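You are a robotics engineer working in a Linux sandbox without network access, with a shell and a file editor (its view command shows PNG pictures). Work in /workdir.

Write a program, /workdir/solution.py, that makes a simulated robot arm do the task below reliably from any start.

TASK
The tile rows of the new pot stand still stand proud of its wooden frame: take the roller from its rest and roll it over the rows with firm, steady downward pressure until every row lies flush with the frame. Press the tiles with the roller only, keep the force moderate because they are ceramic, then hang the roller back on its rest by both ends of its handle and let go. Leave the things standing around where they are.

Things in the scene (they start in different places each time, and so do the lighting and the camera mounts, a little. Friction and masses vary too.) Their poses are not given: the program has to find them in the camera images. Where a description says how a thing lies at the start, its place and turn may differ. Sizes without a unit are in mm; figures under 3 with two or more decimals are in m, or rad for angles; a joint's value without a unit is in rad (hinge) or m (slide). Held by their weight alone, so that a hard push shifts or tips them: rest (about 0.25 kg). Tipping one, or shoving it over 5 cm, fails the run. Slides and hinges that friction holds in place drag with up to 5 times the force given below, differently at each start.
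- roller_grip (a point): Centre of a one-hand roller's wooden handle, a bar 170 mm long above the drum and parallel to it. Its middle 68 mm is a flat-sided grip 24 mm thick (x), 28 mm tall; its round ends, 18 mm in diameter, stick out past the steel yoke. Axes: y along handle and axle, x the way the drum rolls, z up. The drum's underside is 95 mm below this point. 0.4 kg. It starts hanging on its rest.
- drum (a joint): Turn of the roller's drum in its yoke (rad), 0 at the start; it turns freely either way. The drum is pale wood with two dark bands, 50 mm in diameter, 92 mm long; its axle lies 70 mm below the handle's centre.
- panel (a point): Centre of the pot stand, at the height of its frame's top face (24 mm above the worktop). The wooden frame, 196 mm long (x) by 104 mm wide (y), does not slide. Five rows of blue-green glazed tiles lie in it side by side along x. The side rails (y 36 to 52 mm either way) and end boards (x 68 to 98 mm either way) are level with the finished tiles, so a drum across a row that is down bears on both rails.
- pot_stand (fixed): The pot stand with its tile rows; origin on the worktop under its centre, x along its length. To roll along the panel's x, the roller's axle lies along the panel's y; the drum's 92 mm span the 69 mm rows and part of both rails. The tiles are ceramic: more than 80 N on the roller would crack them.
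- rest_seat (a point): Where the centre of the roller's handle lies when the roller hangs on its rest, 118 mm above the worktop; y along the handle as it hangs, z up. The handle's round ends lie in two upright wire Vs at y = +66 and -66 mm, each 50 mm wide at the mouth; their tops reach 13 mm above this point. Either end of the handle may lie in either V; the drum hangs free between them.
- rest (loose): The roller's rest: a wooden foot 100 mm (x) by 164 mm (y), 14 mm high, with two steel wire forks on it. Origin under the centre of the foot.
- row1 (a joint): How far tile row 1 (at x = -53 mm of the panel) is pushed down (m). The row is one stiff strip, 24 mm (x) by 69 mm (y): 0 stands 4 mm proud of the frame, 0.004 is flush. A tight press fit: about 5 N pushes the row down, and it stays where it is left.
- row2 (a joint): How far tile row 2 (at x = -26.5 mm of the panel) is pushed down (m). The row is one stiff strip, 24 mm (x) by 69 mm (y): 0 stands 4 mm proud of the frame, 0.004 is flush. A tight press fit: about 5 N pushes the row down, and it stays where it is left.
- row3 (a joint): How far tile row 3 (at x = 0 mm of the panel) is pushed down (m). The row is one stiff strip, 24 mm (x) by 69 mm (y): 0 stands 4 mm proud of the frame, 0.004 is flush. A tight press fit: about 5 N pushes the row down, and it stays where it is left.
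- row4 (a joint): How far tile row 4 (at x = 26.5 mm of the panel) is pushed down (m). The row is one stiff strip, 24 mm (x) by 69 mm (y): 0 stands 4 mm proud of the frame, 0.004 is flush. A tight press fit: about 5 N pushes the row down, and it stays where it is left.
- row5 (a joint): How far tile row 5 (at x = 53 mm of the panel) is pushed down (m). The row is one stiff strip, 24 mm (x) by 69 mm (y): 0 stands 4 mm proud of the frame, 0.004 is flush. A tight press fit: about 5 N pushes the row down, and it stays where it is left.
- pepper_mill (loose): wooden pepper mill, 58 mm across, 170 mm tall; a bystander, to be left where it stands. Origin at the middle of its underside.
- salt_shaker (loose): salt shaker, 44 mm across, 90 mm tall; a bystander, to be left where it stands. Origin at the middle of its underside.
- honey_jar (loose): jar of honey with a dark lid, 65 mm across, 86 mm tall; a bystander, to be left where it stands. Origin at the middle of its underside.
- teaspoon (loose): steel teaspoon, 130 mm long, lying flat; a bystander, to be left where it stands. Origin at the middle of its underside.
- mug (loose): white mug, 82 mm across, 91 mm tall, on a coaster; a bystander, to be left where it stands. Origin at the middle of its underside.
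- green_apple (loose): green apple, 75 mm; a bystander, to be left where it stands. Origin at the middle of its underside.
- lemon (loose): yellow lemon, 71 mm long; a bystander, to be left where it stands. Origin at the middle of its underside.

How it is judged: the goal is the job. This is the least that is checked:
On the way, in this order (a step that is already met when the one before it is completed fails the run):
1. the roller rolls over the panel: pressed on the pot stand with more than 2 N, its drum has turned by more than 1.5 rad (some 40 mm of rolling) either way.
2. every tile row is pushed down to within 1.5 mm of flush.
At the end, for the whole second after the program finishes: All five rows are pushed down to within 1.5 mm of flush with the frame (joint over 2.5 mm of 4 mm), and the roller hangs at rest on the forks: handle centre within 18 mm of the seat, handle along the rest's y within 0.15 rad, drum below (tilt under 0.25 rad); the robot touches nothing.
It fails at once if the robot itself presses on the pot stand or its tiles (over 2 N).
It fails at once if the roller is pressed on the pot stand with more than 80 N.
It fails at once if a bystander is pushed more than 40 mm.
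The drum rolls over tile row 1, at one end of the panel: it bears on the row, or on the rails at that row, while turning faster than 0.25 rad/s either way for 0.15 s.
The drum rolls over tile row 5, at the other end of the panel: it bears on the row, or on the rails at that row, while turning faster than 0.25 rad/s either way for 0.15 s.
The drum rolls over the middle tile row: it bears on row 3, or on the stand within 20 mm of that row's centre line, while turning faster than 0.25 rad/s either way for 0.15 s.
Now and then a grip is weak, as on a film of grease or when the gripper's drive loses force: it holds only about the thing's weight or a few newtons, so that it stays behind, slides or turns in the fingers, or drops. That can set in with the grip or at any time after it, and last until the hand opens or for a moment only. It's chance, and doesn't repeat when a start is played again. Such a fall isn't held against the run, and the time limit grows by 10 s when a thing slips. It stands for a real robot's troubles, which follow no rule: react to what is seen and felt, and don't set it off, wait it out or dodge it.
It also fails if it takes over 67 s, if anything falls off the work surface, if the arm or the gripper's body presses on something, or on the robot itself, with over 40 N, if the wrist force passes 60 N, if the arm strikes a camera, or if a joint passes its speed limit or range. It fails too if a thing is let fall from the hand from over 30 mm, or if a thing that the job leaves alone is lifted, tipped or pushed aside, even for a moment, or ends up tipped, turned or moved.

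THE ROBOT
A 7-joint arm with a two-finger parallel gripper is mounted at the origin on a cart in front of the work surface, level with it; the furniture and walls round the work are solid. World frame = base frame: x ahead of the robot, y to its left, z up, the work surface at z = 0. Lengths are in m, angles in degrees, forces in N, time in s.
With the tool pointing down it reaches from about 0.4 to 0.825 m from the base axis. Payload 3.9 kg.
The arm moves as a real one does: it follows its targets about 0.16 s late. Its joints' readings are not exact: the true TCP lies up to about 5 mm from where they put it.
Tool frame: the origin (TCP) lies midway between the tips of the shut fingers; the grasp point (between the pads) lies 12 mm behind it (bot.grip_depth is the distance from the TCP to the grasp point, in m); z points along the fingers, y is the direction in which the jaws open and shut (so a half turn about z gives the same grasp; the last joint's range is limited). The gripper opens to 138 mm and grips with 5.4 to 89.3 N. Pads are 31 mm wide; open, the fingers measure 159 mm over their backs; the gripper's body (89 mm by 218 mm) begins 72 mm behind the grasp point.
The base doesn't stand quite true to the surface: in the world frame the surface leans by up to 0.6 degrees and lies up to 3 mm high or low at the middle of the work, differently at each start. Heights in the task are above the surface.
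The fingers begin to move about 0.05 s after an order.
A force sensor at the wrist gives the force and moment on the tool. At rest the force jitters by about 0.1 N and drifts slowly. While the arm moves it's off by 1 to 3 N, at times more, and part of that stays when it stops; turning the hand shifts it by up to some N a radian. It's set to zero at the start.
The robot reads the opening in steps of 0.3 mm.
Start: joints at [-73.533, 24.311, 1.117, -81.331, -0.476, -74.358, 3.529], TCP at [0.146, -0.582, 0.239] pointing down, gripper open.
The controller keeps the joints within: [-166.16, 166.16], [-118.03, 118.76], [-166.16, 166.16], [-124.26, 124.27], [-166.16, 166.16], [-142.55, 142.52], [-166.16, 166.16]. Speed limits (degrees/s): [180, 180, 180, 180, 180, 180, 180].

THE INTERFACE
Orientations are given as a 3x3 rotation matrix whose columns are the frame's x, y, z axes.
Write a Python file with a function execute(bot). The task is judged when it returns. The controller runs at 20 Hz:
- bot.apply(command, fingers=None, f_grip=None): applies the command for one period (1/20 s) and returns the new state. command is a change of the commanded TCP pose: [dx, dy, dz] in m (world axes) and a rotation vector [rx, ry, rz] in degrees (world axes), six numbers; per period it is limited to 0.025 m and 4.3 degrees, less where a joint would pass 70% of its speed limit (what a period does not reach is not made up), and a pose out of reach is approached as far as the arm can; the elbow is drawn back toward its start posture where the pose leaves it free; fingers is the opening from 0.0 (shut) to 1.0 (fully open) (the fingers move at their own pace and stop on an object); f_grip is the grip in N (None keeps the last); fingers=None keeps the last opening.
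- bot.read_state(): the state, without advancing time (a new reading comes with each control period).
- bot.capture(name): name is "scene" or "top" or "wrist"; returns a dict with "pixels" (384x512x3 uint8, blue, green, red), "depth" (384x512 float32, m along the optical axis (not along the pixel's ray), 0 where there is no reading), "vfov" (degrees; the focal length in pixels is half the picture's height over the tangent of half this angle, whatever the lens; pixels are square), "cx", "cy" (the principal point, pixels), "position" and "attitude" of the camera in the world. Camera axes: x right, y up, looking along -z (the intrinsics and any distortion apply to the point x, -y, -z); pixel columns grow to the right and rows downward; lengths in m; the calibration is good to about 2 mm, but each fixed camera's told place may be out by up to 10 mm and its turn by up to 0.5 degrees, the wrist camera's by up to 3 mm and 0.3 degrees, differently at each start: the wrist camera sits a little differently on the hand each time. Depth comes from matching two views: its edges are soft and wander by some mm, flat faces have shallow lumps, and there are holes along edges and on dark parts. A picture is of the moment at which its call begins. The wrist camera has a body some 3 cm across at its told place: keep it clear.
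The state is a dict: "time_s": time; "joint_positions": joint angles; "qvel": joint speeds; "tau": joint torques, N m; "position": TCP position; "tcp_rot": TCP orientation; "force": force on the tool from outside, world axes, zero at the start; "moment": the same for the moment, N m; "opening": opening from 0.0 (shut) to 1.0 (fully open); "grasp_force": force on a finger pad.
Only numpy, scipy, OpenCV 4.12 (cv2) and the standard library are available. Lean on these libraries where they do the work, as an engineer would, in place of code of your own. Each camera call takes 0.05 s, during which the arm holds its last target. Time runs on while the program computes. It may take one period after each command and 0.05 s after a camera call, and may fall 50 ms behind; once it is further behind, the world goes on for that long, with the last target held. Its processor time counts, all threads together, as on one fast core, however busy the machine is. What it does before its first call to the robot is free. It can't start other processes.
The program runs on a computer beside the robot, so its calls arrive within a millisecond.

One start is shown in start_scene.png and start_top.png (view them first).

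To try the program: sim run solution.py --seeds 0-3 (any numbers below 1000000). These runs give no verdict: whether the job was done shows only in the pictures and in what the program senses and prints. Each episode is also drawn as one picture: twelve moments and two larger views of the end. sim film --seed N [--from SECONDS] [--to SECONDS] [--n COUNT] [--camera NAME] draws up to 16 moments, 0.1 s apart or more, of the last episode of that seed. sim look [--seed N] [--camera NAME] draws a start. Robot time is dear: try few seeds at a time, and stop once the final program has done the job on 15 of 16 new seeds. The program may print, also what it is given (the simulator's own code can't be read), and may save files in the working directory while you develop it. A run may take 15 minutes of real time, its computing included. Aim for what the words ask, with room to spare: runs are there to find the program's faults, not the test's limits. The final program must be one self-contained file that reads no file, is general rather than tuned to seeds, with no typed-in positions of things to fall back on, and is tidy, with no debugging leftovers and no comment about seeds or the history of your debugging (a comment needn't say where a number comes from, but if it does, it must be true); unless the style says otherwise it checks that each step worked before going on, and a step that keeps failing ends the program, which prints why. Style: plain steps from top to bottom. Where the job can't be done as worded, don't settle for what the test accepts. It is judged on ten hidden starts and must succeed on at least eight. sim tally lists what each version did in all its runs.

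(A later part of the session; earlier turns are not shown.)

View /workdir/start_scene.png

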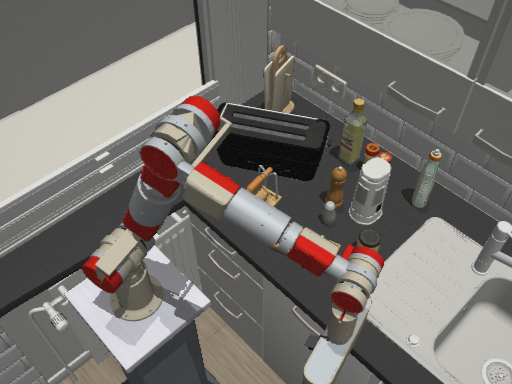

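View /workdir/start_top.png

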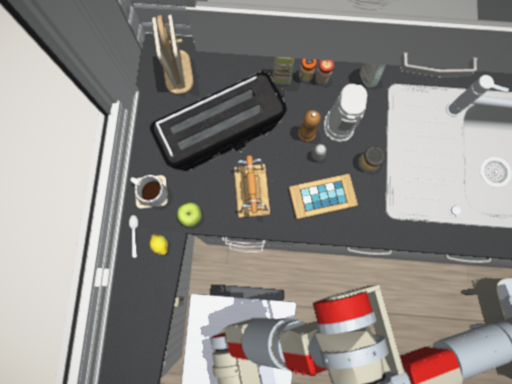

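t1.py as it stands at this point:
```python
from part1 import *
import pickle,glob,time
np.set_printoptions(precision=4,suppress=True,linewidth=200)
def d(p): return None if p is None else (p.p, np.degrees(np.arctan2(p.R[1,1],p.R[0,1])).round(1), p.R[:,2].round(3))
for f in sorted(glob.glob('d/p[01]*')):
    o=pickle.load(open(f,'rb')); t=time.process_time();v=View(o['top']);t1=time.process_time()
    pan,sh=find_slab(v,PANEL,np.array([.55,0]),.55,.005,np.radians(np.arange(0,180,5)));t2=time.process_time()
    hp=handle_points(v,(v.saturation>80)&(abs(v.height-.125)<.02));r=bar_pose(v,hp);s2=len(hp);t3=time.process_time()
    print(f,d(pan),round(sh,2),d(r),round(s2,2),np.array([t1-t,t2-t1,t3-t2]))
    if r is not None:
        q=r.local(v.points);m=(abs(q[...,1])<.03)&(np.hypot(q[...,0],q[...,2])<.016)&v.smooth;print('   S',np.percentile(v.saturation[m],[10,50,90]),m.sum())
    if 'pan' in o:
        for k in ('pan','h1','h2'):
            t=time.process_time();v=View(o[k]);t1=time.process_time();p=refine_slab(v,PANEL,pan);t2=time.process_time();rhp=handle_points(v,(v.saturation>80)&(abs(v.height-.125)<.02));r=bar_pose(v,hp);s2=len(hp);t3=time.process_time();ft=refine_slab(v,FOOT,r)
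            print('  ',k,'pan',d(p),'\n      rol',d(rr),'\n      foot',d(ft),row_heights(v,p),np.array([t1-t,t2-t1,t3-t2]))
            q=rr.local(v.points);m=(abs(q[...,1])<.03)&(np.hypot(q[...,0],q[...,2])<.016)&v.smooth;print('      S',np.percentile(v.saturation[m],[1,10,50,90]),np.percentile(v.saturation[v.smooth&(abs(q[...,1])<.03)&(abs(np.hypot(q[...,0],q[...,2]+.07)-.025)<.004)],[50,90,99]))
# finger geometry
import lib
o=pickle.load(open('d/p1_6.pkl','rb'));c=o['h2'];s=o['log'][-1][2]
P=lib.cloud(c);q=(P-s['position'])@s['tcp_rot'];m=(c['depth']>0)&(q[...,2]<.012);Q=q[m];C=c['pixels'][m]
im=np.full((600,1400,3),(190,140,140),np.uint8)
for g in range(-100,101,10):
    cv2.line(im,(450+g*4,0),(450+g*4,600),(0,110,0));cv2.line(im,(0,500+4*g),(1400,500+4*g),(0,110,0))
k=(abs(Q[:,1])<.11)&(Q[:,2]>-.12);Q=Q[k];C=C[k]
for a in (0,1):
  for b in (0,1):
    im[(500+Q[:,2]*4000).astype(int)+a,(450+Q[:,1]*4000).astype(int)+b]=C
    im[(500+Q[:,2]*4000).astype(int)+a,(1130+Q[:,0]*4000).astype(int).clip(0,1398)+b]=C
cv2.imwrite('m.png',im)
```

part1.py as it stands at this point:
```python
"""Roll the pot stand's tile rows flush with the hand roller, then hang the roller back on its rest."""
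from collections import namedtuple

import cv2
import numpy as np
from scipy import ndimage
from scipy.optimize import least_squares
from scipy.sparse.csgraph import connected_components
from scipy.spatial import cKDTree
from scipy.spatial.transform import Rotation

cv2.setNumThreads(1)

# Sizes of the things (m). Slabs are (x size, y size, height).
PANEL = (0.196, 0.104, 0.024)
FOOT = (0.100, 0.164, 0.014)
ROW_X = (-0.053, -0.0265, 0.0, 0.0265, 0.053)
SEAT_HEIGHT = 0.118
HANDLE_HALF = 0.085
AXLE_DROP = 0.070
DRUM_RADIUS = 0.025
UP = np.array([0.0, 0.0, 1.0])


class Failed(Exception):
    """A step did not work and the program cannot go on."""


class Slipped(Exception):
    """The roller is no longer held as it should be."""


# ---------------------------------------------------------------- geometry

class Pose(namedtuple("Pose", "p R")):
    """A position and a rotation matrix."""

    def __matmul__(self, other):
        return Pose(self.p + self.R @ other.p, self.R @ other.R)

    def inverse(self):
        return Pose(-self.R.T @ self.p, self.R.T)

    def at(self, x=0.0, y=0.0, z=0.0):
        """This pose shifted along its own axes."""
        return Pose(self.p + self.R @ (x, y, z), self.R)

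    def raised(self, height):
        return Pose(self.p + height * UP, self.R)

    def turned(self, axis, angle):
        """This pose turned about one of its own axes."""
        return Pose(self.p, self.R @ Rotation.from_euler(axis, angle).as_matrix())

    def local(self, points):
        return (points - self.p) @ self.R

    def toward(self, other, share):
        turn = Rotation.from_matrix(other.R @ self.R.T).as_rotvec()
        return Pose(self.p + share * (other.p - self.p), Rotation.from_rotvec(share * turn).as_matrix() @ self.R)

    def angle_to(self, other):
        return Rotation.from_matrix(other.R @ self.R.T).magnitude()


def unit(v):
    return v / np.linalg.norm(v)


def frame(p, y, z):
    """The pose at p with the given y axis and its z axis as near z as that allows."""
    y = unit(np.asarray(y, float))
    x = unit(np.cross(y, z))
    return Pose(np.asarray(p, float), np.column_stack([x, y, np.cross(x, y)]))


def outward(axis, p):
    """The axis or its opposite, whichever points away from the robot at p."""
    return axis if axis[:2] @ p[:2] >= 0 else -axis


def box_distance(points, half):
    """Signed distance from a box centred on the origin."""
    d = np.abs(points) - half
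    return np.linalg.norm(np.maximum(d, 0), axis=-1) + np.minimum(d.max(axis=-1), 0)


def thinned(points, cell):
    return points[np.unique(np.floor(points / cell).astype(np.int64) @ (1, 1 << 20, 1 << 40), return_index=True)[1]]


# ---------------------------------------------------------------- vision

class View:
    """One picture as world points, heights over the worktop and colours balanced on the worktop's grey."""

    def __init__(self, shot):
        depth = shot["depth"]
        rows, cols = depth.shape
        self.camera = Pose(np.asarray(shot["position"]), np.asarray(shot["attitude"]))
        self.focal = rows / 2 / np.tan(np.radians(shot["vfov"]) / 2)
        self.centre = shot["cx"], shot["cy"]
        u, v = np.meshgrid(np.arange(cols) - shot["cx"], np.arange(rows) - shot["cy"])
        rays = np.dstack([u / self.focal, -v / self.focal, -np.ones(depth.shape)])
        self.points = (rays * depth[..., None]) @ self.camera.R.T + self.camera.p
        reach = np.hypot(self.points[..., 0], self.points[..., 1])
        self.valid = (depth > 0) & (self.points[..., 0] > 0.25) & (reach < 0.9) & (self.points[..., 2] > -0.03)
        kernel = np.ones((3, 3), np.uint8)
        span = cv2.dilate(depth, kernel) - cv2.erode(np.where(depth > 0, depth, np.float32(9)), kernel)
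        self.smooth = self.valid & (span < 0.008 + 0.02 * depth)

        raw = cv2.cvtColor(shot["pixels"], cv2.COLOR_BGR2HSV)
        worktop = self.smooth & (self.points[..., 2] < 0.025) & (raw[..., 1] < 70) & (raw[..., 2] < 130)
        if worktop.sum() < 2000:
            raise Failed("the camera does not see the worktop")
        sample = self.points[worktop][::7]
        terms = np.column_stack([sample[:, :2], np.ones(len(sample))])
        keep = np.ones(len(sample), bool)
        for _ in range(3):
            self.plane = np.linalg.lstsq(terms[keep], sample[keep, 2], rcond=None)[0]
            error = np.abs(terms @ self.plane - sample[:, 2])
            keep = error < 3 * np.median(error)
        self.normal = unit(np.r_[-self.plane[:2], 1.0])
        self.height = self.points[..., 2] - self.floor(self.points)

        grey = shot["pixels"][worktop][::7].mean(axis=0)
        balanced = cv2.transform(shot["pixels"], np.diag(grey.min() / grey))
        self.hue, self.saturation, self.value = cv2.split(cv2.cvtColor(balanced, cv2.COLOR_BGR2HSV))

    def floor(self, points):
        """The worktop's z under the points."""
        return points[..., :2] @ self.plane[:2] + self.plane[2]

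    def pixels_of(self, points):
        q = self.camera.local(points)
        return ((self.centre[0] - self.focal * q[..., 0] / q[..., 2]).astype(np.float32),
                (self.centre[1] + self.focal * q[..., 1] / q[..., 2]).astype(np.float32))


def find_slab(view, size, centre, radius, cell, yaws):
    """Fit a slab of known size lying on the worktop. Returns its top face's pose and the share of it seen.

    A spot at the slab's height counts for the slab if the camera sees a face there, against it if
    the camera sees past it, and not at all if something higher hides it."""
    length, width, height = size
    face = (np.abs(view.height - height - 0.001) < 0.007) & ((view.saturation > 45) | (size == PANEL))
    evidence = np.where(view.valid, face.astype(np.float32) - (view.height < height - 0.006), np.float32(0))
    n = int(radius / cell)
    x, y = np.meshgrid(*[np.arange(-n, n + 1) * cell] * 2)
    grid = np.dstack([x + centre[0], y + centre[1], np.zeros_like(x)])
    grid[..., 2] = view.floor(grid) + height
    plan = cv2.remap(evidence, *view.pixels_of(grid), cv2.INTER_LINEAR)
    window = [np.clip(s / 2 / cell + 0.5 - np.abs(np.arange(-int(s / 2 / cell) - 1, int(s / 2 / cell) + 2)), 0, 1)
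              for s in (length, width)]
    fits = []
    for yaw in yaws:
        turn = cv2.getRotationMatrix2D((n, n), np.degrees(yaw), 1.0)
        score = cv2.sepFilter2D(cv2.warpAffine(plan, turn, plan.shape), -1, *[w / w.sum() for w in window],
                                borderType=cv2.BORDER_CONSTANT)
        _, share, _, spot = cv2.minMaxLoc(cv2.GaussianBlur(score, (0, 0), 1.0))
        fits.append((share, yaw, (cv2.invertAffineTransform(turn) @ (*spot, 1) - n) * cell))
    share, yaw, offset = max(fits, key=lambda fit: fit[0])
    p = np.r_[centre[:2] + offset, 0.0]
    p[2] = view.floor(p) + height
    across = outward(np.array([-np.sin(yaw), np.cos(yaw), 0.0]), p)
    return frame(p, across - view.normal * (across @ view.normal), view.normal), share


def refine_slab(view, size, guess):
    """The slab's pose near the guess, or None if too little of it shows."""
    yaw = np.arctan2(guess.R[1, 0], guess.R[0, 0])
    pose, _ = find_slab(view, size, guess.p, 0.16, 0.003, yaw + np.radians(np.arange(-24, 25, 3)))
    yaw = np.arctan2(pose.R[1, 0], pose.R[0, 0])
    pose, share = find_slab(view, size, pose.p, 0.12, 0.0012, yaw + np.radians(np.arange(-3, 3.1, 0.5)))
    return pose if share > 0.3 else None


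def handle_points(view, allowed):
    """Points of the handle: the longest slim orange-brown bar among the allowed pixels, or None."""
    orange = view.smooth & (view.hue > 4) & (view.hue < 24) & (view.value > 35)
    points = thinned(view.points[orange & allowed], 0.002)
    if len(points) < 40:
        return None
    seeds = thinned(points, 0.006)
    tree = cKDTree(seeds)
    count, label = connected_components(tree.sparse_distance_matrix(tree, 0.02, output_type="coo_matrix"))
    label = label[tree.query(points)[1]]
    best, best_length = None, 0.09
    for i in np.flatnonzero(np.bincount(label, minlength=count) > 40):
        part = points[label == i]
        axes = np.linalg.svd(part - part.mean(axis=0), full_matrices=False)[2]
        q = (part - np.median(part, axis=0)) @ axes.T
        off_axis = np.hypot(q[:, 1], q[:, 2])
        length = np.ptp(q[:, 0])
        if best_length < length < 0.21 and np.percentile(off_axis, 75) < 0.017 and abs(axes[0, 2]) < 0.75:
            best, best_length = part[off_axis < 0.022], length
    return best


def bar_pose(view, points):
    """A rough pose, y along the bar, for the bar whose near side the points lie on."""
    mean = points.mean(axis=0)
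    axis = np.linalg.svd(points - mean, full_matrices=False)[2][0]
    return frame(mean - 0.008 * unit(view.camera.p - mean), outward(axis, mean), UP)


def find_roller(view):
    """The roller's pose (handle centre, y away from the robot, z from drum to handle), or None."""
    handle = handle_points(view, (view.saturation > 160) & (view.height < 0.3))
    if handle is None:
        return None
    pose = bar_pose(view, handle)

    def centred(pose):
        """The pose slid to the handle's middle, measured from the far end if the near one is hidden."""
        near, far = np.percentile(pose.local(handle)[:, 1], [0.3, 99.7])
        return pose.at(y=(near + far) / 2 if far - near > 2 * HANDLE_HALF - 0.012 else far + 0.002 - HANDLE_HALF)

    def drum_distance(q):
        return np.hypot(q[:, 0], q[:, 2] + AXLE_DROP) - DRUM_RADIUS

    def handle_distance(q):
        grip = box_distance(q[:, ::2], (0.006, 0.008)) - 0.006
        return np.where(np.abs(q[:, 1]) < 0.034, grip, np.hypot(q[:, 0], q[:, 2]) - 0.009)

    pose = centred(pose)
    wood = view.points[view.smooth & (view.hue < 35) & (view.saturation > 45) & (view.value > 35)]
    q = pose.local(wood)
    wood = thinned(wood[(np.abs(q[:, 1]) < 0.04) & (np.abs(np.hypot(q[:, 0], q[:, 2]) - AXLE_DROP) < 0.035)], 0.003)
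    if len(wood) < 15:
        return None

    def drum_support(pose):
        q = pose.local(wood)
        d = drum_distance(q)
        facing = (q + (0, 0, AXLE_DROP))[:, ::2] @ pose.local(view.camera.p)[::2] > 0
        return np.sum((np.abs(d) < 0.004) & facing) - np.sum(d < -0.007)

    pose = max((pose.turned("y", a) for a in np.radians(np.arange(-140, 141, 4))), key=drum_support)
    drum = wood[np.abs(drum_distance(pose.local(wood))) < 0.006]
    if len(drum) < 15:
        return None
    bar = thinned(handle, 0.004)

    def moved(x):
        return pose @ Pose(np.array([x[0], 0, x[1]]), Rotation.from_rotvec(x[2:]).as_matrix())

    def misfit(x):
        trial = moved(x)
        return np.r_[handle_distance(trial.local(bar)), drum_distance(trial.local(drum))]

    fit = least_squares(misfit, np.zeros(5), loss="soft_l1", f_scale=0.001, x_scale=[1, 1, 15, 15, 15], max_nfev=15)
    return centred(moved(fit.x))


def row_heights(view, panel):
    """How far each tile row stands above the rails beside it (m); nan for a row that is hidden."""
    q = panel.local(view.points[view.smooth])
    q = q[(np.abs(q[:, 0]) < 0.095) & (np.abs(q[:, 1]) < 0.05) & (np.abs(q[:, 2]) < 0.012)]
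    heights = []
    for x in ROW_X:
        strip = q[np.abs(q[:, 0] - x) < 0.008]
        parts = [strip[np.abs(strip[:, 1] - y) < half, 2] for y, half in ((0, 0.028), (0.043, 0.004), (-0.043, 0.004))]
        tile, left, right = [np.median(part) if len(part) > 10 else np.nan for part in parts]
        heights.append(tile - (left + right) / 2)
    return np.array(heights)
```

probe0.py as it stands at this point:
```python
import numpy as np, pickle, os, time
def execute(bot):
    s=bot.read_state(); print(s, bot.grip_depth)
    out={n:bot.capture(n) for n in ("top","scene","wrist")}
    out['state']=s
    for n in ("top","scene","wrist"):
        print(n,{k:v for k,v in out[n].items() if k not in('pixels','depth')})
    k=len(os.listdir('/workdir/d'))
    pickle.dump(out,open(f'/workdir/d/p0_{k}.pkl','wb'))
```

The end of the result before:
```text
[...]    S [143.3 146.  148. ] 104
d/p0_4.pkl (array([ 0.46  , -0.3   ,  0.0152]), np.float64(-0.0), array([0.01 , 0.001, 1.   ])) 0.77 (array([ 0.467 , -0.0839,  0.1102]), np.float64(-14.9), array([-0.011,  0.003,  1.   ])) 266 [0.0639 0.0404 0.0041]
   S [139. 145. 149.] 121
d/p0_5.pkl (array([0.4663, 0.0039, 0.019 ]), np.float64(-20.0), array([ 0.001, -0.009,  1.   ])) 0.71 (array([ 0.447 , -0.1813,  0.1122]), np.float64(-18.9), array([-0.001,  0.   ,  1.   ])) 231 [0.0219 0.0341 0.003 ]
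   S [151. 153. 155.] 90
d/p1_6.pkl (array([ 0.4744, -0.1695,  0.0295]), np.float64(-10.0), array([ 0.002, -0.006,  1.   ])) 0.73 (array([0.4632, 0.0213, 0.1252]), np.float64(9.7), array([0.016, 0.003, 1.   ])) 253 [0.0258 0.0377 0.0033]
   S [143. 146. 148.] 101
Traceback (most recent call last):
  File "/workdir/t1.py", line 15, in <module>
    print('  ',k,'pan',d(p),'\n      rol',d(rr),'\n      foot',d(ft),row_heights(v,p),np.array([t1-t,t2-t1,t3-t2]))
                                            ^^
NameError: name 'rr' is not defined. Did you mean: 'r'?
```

```bash
cd /workdir; sed -i 's/rhp=handle_points(v,(v.saturation>80)&(abs(v.height-.125)<.02));r=bar_pose(v,hp);s2=len(hp)/rr=find_roller(v)/' t1.py; OMP_NUM_THREADS=1 python3 t1.py | tail -n +13
```

```text
d/p1_6.pkl (array([ 0.4744, -0.1695,  0.0295]), np.float64(-10.0), array([ 0.002, -0.006,  1.   ])) 0.73 (array([0.4632, 0.0213, 0.1252]), np.float64(9.7), array([0.016, 0.003, 1.   ])) 253 [0.0257 0.0333 0.0033]
   S [143. 146. 148.] 101
   pan pan (array([ 0.4687, -0.1672,  0.0239]), np.float64(-10.0), array([ 0.005, -0.014,  1.   ])) 
      rol (array([0.4572, 0.0207, 0.1199]), np.float64(8.7), array([ 0.003, -0.011,  1.   ])) 
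      foot (array([0.4575, 0.0191, 0.0165]), np.float64(8.7), array([ 0.005, -0.014,  1.   ])) [0.0031 0.0029 0.0038 0.003  0.0038] [0.0216 0.0364 0.0314]
      S [167. 171. 176. 179.] [134. 137. 140.]
   h1 pan (array([ 0.4679, -0.1652,  0.023 ]), np.float64(-10.0), array([ 0.007, -0.012,  1.   ])) 
      rol (array([0.4561, 0.0206, 0.1183]), np.float64(8.5), array([ 0.01 , -0.006,  1.   ])) 
      foot (array([0.4571, 0.0215, 0.0152]), np.float64(8.7), array([ 0.007, -0.012,  1.   ])) [0.0034 0.003  0.0037 0.0032 0.0038] [0.0281 0.0366 0.0229]
      S [159. 162. 168. 176.] [133. 136. 137.]
   h2 pan (array([ 0.4679, -0.1652,  0.0232]), np.float64(-10.0), array([ 0.007, -0.01 ,  1.   ])) 
      rol (array([0.4572, 0.0201, 0.1182]), np.float64(8.7), array([ 0.011, -0.01 ,  1.   ])) 
      foot (array([0.4573, 0.0203, 0.0152]), np.float64(8.7), array([ 0.007, -0.01 ,  1.   ])) [0.0033 0.0032 0.0038 0.0031 0.0039] [0.0236 0.0353 0.0267]
      S [159. 165. 173. 177.] [133. 135. 137.]
d/p1_7.pkl (array([ 0.4646, -0.0008,  0.0189]), np.float64(-20.0), array([ 0.001, -0.008,  1.   ])) 0.72 (array([ 0.447 , -0.1811,  0.1122]), np.float64(-18.8), array([-0.006,  0.002,  1.   ])) 227 [0.0249 0.0344 0.0032]
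   S [151.7 153.  155. ] 88
   pan pan (array([ 0.4712, -0.0001,  0.0185]), np.float64(-21.0), array([ 0.005, -0.011,  1.   ])) 
      rol (array([ 0.4495, -0.1832,  0.11  ]), np.float64(-19.1), array([ 0.006, -0.016,  1.   ])) 
      foot (array([ 0.4504, -0.1804,  0.0066]), np.float64(-19.3), array([ 0.005, -0.011,  1.   ])) [0.0035 0.0035 0.0029 0.003  0.0029] [0.0492 0.0359 0.0293]
      S [170. 178. 183. 190.] [136. 139. 142.]
   h1 pan (array([ 0.4718, -0.0022,  0.0187]), np.float64(-21.0), array([ 0.005, -0.011,  1.   ])) 
      rol (array([ 0.4513, -0.1834,  0.1102]), np.float64(-19.0), array([ 0.009, -0.008,  1.   ])) 
      foot (array([ 0.4521, -0.1829,  0.0068]), np.float64(-19.3), array([ 0.005, -0.011,  1.   ])) [0.0031 0.0034 0.0034 0.0031 0.0031] [0.0245 0.0381 0.0275]
      S [176.45 180.   187.   192.  ] [134. 139. 142.]
   h2 pan (array([ 0.4723, -0.0024,  0.0186]), np.float64(-21.0), array([ 0.005, -0.01 ,  1.   ])) 
      rol (array([ 0.4506, -0.1832,  0.1102]), np.float64(-19.1), array([ 0.005, -0.009,  1.   ])) 
      foot (array([ 0.4515, -0.1826,  0.0069]), np.float64(-18.8), array([ 0.005, -0.01 ,  1.   ])) [0.0034 0.0035 0.0032    nan    nan] [0.0251 0.0354 0.0259]
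      S [178. 184. 188. 192.] [138. 140. 142.]
```

View /workdir/m.png

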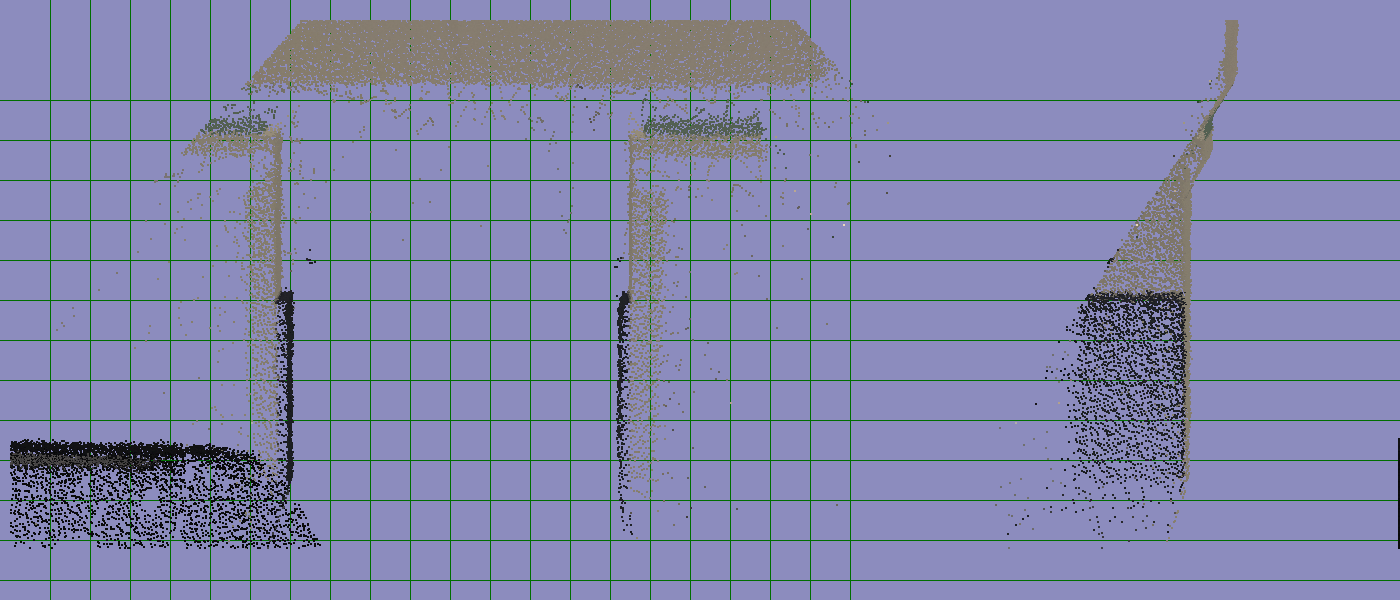

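```bash
cd /workdir; sed -i 's/view.saturation > 160/view.saturation > 151/; /^from scipy import ndimage/d' part1.py
python3 - <<'E'
s=open('/workdir/part1.py').read()
s=s.replace('''UP = np.array([0.0, 0.0, 1.0])
''','''JAW_SPAN = 0.138
UP = np.array([0.0, 0.0, 1.0])

# How the job is done.
PRESS_FORCE = 33.0    # N on the tiles; the stiffest row takes 25 N
GRIP_FORCE = 80.0     # N
STROKE = 0.072        # the drum rolls this far either way from the panel's centre
ROLL_SPEED = 0.045    # m/s
FORK_LIFT = 0.036     # lift that takes the handle's ends over the forks
HOVER = 0.014         # gap under the drum before it is set on the frame
FLUSH = 0.0012        # a row that is seen lower than this over the rails is down
PERIOD = 0.05
''')
open('/workdir/part1.py','w').write(s)
E
cat > part2.py <<'E'


# ---------------------------------------------------------------- room to move

def rest_points(foot):
    """Points on the rest's two wire forks."""
    corners = np.array([(-0.042, 0), (-0.032, 0.114), (0, 0.088), (0.032, 0.114), (0.042, 0)])
    wire = np.vstack([np.linspace(a, b, 14) for a, b in zip(corners, corners[1:])])
    return np.vstack([np.insert(wire, 1, y, axis=1) for y in (-0.066, 0.066)]) @ foot.R.T + foot.p


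def slab_points(pose, size):
    x, y = np.meshgrid(*[np.linspace(-s / 2, s / 2, int(s / 0.008)) for s in size[:2]])
    return np.column_stack([x.ravel(), y.ravel(), np.zeros(x.size)]) @ pose.R.T + pose.p


def hand_boxes(tool, width):
    """Boxes (pose, half sizes) round the two fingers, their carriages, the gripper's body and the camera."""
    fingers = [(tool.at(y=side * (width / 2 + 0.0053), z=-0.042), (0.0155, 0.0053, 0.042)) for side in (-1, 1)]
    return fingers + [(tool.at(z=-0.094), (0.03, 0.075, 0.010)), (tool.at(z=-0.15), (0.045, 0.109, 0.052)),
                      (tool.at(0.076, 0.024, -0.177), (0.02, 0.02, 0.02))]


def roller_boxes(roller):
    """Boxes round the handle, the yoke and the drum."""
    return [(roller, (0.011, HANDLE_HALF, 0.011)), (roller.at(z=-0.035), (0.008, 0.054, 0.035)),
            (roller.at(z=-AXLE_DROP), (0.023, 0.05, 0.023))]


def clearance(points, boxes):
    return min(box_distance(pose.local(points), half).min(initial=1.0) for pose, half in boxes)


def outside(points, boxes, margin):
    return points[np.all([box_distance(pose.local(points), half) > margin for pose, half in boxes], axis=0)]


def tool_over(roller, depth):
    """The tool pose that reaches down the roller's z axis, fingertips `depth` past the handle's centre."""
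    x, y, z = roller.R.T
    return Pose(roller.p - depth * z, np.column_stack([y, x, -z]))


# ---------------------------------------------------------------- the arm

class Arm:
    """Smooth moves of the commanded pose, with a watch on the grip while the roller is held."""

    def __init__(self, bot):
        self.bot = bot
        self.state = bot.read_state()
        self.target = self.pose
        self.held_width = None

    @property
    def pose(self):
        return Pose(np.array(self.state["position"]), np.array(self.state["tcp_rot"]))

    @property
    def width(self):
        return self.state["opening"] * JAW_SPAN

    def step(self, target=None, **fingers):
        target = target or self.target
        turn = Rotation.from_matrix(target.R @ self.target.R.T).as_rotvec(degrees=True)
        self.state = self.bot.apply(np.r_[target.p - self.target.p, turn], **fingers)
        self.target = target
        if self.held_width and (abs(self.width - self.held_width) > 0.003 or self.state["grasp_force"] < GRIP_FORCE / 4):
            raise Slipped("the fingers lost their hold")

    def wait(self, seconds):
        for _ in range(round(seconds / PERIOD)):
            self.step()

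    def steady_force(self):
        """The wrist force, averaged over a few periods at rest."""
        readings = []
        for _ in range(3):
            self.step()
            readings.append(self.state["force"])
        return np.mean(readings, axis=0)

    def move(self, *goals, speed=0.25, stop=None):
        """Go through the goals in one eased move. Returns True if `stop` ended it early."""
        path = [self.target, *goals]
        legs = [max(np.linalg.norm(b.p - a.p) / speed, a.angle_to(b) / 0.8, 1e-6) for a, b in zip(path, path[1:])]
        marks = np.cumsum([0, *legs])
        count = int(np.ceil(max(1.4 * marks[-1], 0.8 * marks[-1] ** 0.5) / PERIOD))
        for share in np.arange(1, count + 1) / count:
            place = np.interp(marks[-1] * share ** 2 * (3 - 2 * share), marks, np.arange(len(path)))
            leg = min(int(place), len(goals) - 1)
            self.step(path[leg].toward(path[leg + 1], place - leg))
            if stop and stop():
                return True
        return False

    def settle(self):
        """Wait for the arm to catch up, then count further moves from where it really is."""
        self.wait(0.45)
        self.target = self.pose

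    def feel_way(self, goal, limit, speed):
        """Move to the goal, but stop where the force against the move passes the limit. True if it did."""
        along = unit(goal.p - self.target.p)
        zero = self.steady_force()

        def blocked():
            return (zero - self.state["force"]) @ along > limit

        hit = self.move(goal, speed=speed, stop=blocked)
        for _ in range(6):
            if hit:
                break
            self.step()
            hit = blocked()
        if hit:
            self.step(Pose(self.pose.p, self.target.R))
        return hit

    def open_to(self, width, seconds=0.0):
        self.held_width = None
        for gap in np.linspace(self.width, width, round(seconds / PERIOD) + 2)[1:]:
            self.step(fingers=gap / JAW_SPAN)
        self.wait(0.25)

    def grip(self):
        """Close the fingers and check that the handle is between them."""
        self.step(fingers=0.0, f_grip=25.0)
        self.wait(0.3)
        self.step(f_grip=GRIP_FORCE)
        self.wait(0.3)
        if not 0.02 < self.width < 0.038:
            raise Slipped(f"the fingers closed to {self.width * 1000:.0f} mm, not on the grip")
        self.held_width = self.width

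    def look(self):
        """A wrist picture and the tool pose it was taken from."""
        self.state = self.bot.read_state()
        return View(self.bot.capture("wrist")), self.pose


# ---------------------------------------------------------------- the steps

class Job:
    """What is known of the scene, and the steps that act on it."""

    def __init__(self, bot):
        self.arm = Arm(bot)
        self.panel = self.foot = self.roller = self.standing = None
        self.hold = None    # the roller's pose in the tool frame while it is in the hand
        self.rolled = False

    @property
    def seat(self):
        return self.foot.at(z=SEAT_HEIGHT - FOOT[2])

    def tool_for(self, roller):
        return roller @ self.hold.inverse()

    def obstacles(self):
        return np.vstack([self.standing, rest_points(self.foot)])

    def survey(self):
        """Find the panel, the roller and the things standing around in the top picture."""
        view = View(self.arm.bot.capture("top"))
        self.panel, share = find_slab(view, PANEL, np.array([0.55, 0]), 0.55, 0.005, np.radians(np.arange(0, 180, 5)))
        handle = handle_points(view, (view.saturation > 80) & (np.abs(view.height - SEAT_HEIGHT - 0.007) < 0.02))
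        if share < 0.4 or handle is None:
            raise Failed("the top camera does not show both the pot stand and the roller")
        self.roller = bar_pose(view, handle)
        self.foot = self.roller.at(z=FOOT[2] - SEAT_HEIGHT)
        tall = view.points[view.smooth & (view.height > 0.045) & (view.height < 0.35)]
        tall = outside(tall, [(self.roller.at(z=-0.05), (0.05, 0.09, 0.07))], 0.012)
        self.standing = thinned(tall[np.linalg.norm(tall - self.panel.p, axis=1) < 0.55], 0.008)

    def look_from_above(self, pose, height):
        """Take a wrist picture of the pose, with the hand drawn back clear of the wall cabinet."""
        level = frame([*pose.p[:2], height], pose.R[:, 1] * (1, 1, 0), UP)
        self.arm.move(tool_over(level.at(y=-0.04), 0.0), speed=0.3)
        self.arm.settle()
        return self.arm.look()[0]

    def measure_panel(self):
        """Swing over to the panel and fix its pose with the wrist camera."""
        view = self.look_from_above(self.panel, 0.23)
        panel = refine_slab(view, PANEL, self.panel)
        if panel is None:
            raise Failed("the wrist camera does not show the pot stand")
        self.standing = self.standing + (panel.p - self.panel.p)
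        self.panel = panel

    def find_loose_roller(self):
        """Look for the roller where it was last known, then over the rest and the panel."""
        for place in (self.roller, self.seat, self.panel):
            view = self.look_from_above(place, 0.21)
            roller = find_roller(view)
            if roller is not None and np.linalg.norm((roller.p - place.p)[:2]) > 0.04:
                view = self.look_from_above(roller, 0.21)
                roller = find_roller(view)
            if roller is not None:
                self.roller = roller
                self.foot = refine_slab(view, FOOT, self.foot) or self.foot
                return view
        raise Failed("the roller is nowhere to be seen")

    def is_hung(self):
        """Whether the roller hangs in both forks, drum down."""
        off = self.seat.inverse() @ self.roller
        return np.all(np.abs(off.p) < (0.008, 0.014, 0.007)) and abs(off.R[1, 1]) > np.cos(0.1) and off.R[2, 2] > np.cos(0.2)

    def plan_grasp(self, view):
        """The grasp on two flat sides of the grip, as square and as deep as the things around it allow."""
        square = max((self.roller.turned("y", k * np.pi / 2) for k in range(4)), key=lambda pose: pose.R[2, 2])
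        seen = view.points[view.smooth & (view.height < 0.14)]
        seen = thinned(seen[np.linalg.norm(seen - square.p, axis=1) < 0.07], 0.003)
        seen = outside(seen, [(self.roller, (0.012, 0.09, 0.014))], 0.004)
        around = self.obstacles()
        around = around[np.linalg.norm(around - square.p, axis=1) < 0.27]
        best, best_score = None, -np.inf
        for lean in np.radians([0, 8, -8, 16, -16, 26, -26]):
            for depth in (0.025, 0.018, 0.012, 0.008, 0.005, 0.002):
                for shift in (0.0, 0.012, -0.012):
                    score = min(depth, 0.01) + 0.1 * depth - 0.008 * abs(lean) - 0.15 * abs(shift)
                    if score > best_score:
                        tool = tool_over(square.turned("y", lean).at(y=shift), depth)
                        boxes = hand_boxes(tool, 0.046)
                        score += 3 * min(clearance(seen, boxes[:2]) - 0.003, 0) + min(clearance(around, boxes[2:]) - 0.012, 0)
                        if score > best_score:
                            best, best_score = tool, score
        return best

    def pick_up(self):
        """Grip the roller's handle, wherever it is, and lift it a little to see that it comes along."""
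        arm = self.arm
        grasp = self.plan_grasp(self.find_loose_roller())
        arm.step(fingers=0.046 / JAW_SPAN)
        above = grasp.at(z=-0.055)
        arm.move(above.raised(max(0.0, 0.15 - above.p[2])), above, speed=0.2)
        arm.settle()
        if arm.feel_way(grasp, 6.0, 0.07):
            raise Slipped("the fingers met something on their way to the grip")
        arm.grip()
        self.test_lift(0.012)

    def test_lift(self, height):
        """Raise the hand and check that the roller rose with it."""
        before = self.see_hold()
        self.arm.move(self.arm.target.raised(height), speed=0.05)
        self.arm.wait(0.25)
        self.check_hold(before)

    def see_hold(self):
        """Measure how the roller sits in the hand. Returns the picture."""
        view, tool = self.arm.look()
        roller = find_roller(view)
        if roller is None or np.linalg.norm(roller.p - tool.p) > 0.07:
            raise Slipped("the roller is not seen in the hand")
        self.roller, self.hold = roller, tool.inverse() @ roller
        return self.hold

    def check_hold(self, before):
        if np.linalg.norm(self.see_hold().p - before.p) > 0.005:
            raise Slipped("the roller slid in the fingers")

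    def held_upright(self):
        return self.hold.R[2, 2] < -np.cos(0.3)

    def carry(self, *, before=(), goal, after=()):
        """Carry the roller to the goal, bending the path toward the robot or upward as far as is needed."""
        start = before[-1] if before else self.arm.target @ self.hold
        around = np.vstack([self.obstacles(), slab_points(self.panel, PANEL)])
        around = around[np.linalg.norm(around - (start.p + goal.p) / 2, axis=1) < 0.4]

        def room(poses):
            return min(clearance(around, roller_boxes(pose) + hand_boxes(self.tool_for(pose), 0.028)[2:]) for pose in poses)

        wanted = min(0.02, room([start, goal]) - 0.003)
        best, best_room = None, -np.inf
        for back, rise in [(back, rise) for rise in (0, 0.025, 0.06, 0.11) for back in (0, 0.025, 0.05)]:
            vias = [start.toward(goal, share) for share in (0.15, 0.85)]
            vias = [via.raised(rise).at(y=-back) for via in vias]
            path = [start, *vias, goal]
            free = room(a.toward(b, share) for a, b, count in zip(path, path[1:], (2, 6, 2)) for share in np.arange(count) / count)
            if free > best_room:
                best, best_room = vias, free
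            if free >= wanted:
                break
        self.arm.move(*[self.tool_for(pose) for pose in (*before, *best, goal, *after)], speed=0.18)

    def gate(self, seat, toward):
        """The lifted pose beside the forks, on the side of the given point."""
        side = np.sign(self.seat.local(toward)[0])
        return Pose(seat.p + FORK_LIFT * UP + 0.07 * side * self.seat.R[:, 0], seat.R)

    def on_panel(self, x):
        return self.panel.at(x=x, z=AXLE_DROP + DRUM_RADIUS)

    def bring_to_panel(self):
        """Bring the roller just over the panel's end nearest the rest. Returns that end's x."""
        x = STROKE * np.sign(self.panel.local(self.seat.p)[0])
        exit_ = []
        if abs(self.seat.local(self.roller.p)[0]) < 0.04:
            exit_ = [self.seat.raised(FORK_LIFT), self.gate(self.seat, self.panel.p)]
        self.carry(before=exit_, goal=self.on_panel(x).raised(HOVER))
        self.arm.settle()
        self.check_hold(self.hold)
        return x

    def roll(self, start, force):
        """Set the drum down, build up the force, and roll to the other end and back under that force."""
        arm = self.arm
        arm.move(self.tool_for(self.on_panel(start).raised(HOVER - 0.004)), speed=0.05)
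        zero = arm.steady_force()
        ease = (1 - np.cos(np.linspace(0, np.pi, round(2 * STROKE / ROLL_SPEED / PERIOD)))) / 2
        ramp = np.linspace(0, 1, len(ease))
        stroke = start * (1 - ease - ramp)
        height = HOVER - 0.004

        def press(x, wanted):
            nonlocal height
            load = (arm.state["force"] - zero) @ self.panel.R[:, 2]
            height += np.clip(2.5e-5 * (load - wanted), -0.0007, 0.002)
            arm.step(self.tool_for(self.on_panel(x).at(z=height)))
            if self.on_panel(x).local((arm.pose @ self.hold).p)[2] < -0.009:
                raise Slipped("the handle gave way in the fingers under the load")
            return load

        if not any(press(start, force) > 0.9 * force for _ in range(80)):
            raise Slipped("the force on the tiles did not build up")
        for x in np.r_[stroke, stroke[::-1], [start] * 3]:
            press(x, force)
        before = self.hold
        arm.move(self.tool_for(self.on_panel(start).raised(HOVER)), speed=0.04)
        arm.wait(0.3)
        self.check_hold(before)

    def hang_up(self):
        """Lay both ends of the handle in the forks, let go and draw back."""
        arm = self.arm

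        def hanging():
            """The seat, turned about the handle if the drum is held out sideways."""
            if self.held_upright():
                return self.seat
            level = tool_over(self.seat, 0.0) @ self.hold
            swing = np.arctan2(*(self.seat.inverse() @ level).R[::2, 2])
            return self.seat.turned("y", swing - np.clip(swing, -0.55, 0.55))

        if abs(self.seat.local(self.roller.p)[0]) > 0.04:
            self.carry(goal=self.gate(hanging(), self.roller.p))
            arm.settle()
            self.check_hold(self.hold)
            self.foot = refine_slab(arm.look()[0], FOOT, self.foot) or self.foot
        arm.move(self.tool_for(hanging().raised(FORK_LIFT)), self.tool_for(hanging().raised(0.022)), speed=0.12)
        arm.wait(0.2)
        arm.feel_way(self.tool_for(hanging().raised(-0.003)), 5.0, 0.03)
        self.let_go(0.2 if self.held_upright() else 1.2)

    def let_go(self, seconds):
        self.roller = self.arm.pose @ self.hold
        self.hold = None
        self.arm.open_to(0.046, seconds)
        self.arm.move(self.arm.target.at(z=-0.06), speed=0.15)

    def inspect(self):
        """Look at the roller and the rows from between them. Returns the rows' heights."""
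        view = self.look_from_above(self.seat.toward(self.panel, 0.6), 0.21)
        self.roller = find_roller(view) or self.roller.raised(1.0)
        self.foot = refine_slab(view, FOOT, self.foot) or self.foot
        return row_heights(view, self.panel)


def execute(bot):
    job = Job(bot)
    job.survey()
    job.measure_panel()
    job.pick_up()
    x = job.bring_to_panel()
    job.roll(x, PRESS_FORCE)
    job.hang_up()
    print(job.inspect(), job.is_hung())
E
cat > devtail.py <<'E'


# ======== development wrapper
import pickle as _pk, os as _os, traceback as _tb, time as _time
np.set_printoptions(precision=4,suppress=True,linewidth=200)
_execute=execute
class _Bot:
    def __init__(s,bot): s.b=bot; s.log=[]; s.shots=[]; s.grip_depth=bot.grip_depth; s.cmd=np.zeros(3); s.ev=[]
    def apply(s,c,**k):
        st=s.b.apply(c,**k); s.cmd=s.cmd+c[:3]; s.log.append((s.cmd,k,st,_stack[-1] if _stack else '')); return st
    def read_state(s): return s.b.read_state()
    def capture(s,n):
        st=s.b.read_state(); c=s.b.capture(n); s.shots.append((n,st,c)); return c
_stack=[];_B=[None]
def _d(p): return 'None' if p is None else f"{(p.p*1000).round(1)} yaw {np.degrees(np.arctan2(p.R[1,1],p.R[0,1])):.1f} z {p.R[:,2].round(2)}"
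def _wrap(name):
    f=getattr(Job,name)
    def g(self,*a,**k):
        _stack.append(name);t=self.arm.state['time_s']
        try: r=f(self,*a,**k)
        finally: _stack.pop()
        x=''
        if name=='see_hold': x=f"hold {(self.hold.p*1000).round(1)} y {self.hold.R[:,1].round(3)} z {self.hold.R[:,2].round(3)} w {self.arm.width*1000:.1f}"
        if name=='measure_panel': x=_d(self.panel)
        if name in('find_loose_roller','inspect'): x='roller '+_d(self.roller)+' | seat '+_d(self.seat)
        if name=='inspect': x+=f' rows {r*1000}'
        if name=='plan_grasp': x=f"{self.roller.local(r.p)*1000} z {r.R[:,2].round(2)} room {clearance(self.standing,hand_boxes(r,.046))*1000:.0f}"
        if name=='bring_to_panel': x='room at ends '+str([round(1000*clearance(self.obstacles(),roller_boxes(self.on_panel(q))+hand_boxes(self.tool_for(self.on_panel(q)),.028))) for q in (-STROKE,0,STROKE)])
        if name=='roll':
            L=[l for l in _B[0].log if l[3]=='roll' and l[2]['time_s']>t];F=np.array([l[2]['force'][2] for l in L]);F-=F[5];i=np.flatnonzero(F>25)
            if len(i)>30: x=f"load {F[i[0]+8:i[-1]-6].min():.0f}..{F.max():.0f}"
        _B[0].ev.append(f"{t:5.1f}-{self.arm.state['time_s']:5.1f} {name} {x}")
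        if x or VERBOSE: print(_B[0].ev[-1])
        return r
    setattr(Job,name,g)
VERBOSE=False
for _n in [n for n in vars(Job) if not n.startswith('_') and callable(getattr(Job,n)) and n not in('tool_for','obstacles','gate','on_panel','held_upright','is_hung','look_from_above','check_hold','hanging','near_rest')]: _wrap(_n)
def execute(bot):
    b=_B[0]=_Bot(bot); _stack.clear()
    try: _execute(b)
    except Exception: print(_tb.format_exc()[-900:])
    finally:
        k=len(_os.listdir('/workdir/d')); print('log',k,'end',round(b.log[-1][2]['time_s'],1))
        _pk.dump(dict(log=b.log,shots=b.shots,ev=b.ev),open(f'/workdir/d/r_{k}.pkl','wb'))
E
cat > mk.sh <<'E'
cat part1.py part2.py > solution.py; cat solution.py devtail.py > dev.py
E
sh mk.sh; sim run dev.py --seeds 0
```

```text
seed 0: ran (27.5 s, 0.65 s of it while the program computed)
  peaks (forces smoothed over 0.04 s; joint_speed as a share of its limit): {'wrist_N': 33.38, 'joint_speed': 0.18}
  printed:
      0.0-  3.1 measure_panel [ 468.8 -166.6   23.9] yaw -10.0 z [ 0.   -0.01  1.  ]
      3.1-  4.5 find_loose_roller roller [456.4  20.3 118.3] yaw 8.6 z [ 0.01 -0.01  1.  ] | seat [457.   20.  119.2] yaw 8.9 z [ 0.01 -0.01  1.  ]
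      4.5-  4.5 plan_grasp [ -0.  -0. -25.] z [-0.01  0.01 -1.  ] room 55
      7.8-  7.8 see_hold hold [  0.6   0.6 -24.8] y [ 1.    -0.001 -0.   ] z [-0.    -0.008 -1.   ] w 23.7
      8.5-  8.5 see_hold hold [  0.5   0.5 -24.6] y [ 1.    -0.003 -0.001] z [-0.001 -0.012 -1.   ] w 23.7
     10.4- 10.4 see_hold hold [  0.8   0.8 -24.3] y [ 1.    -0.003 -0.013] z [-0.013 -0.007 -1.   ] w 23.7
      8.5- 10.4 bring_to_panel room at ends [47, 69, 60]
     19.9- 19.9 see_hold hold [  0.4   0.7 -24.5] y [ 1.    -0.005 -0.003] z [-0.003 -0.007 -1.   ] w 23.7
     10.4- 19.9 roll load 31..39
     21.2- 21.2 see_hold hold [ -0.    0.6 -24.5] y [ 1.    -0.003 -0.009] z [-0.009 -0.009 -1.   ] w 23.7
     25.0- 26.0 inspect roller [458.4  18.2 119. ] yaw 8.1 z [ 0.01 -0.01  1.  ] | seat [458.6  16.8 119.8] yaw 7.9 z [ 0.01 -0.01  1.  ] rows [-0.2879 -0.1543 -0.1274 -0.1689 -0.1544]
    [-0.0003 -0.0002 -0.0001 -0.0002 -0.0002] True
    log 8 end 26.0
seed 0 drawn, picture: /workdir/pics/film_9_0.png
1 run
```

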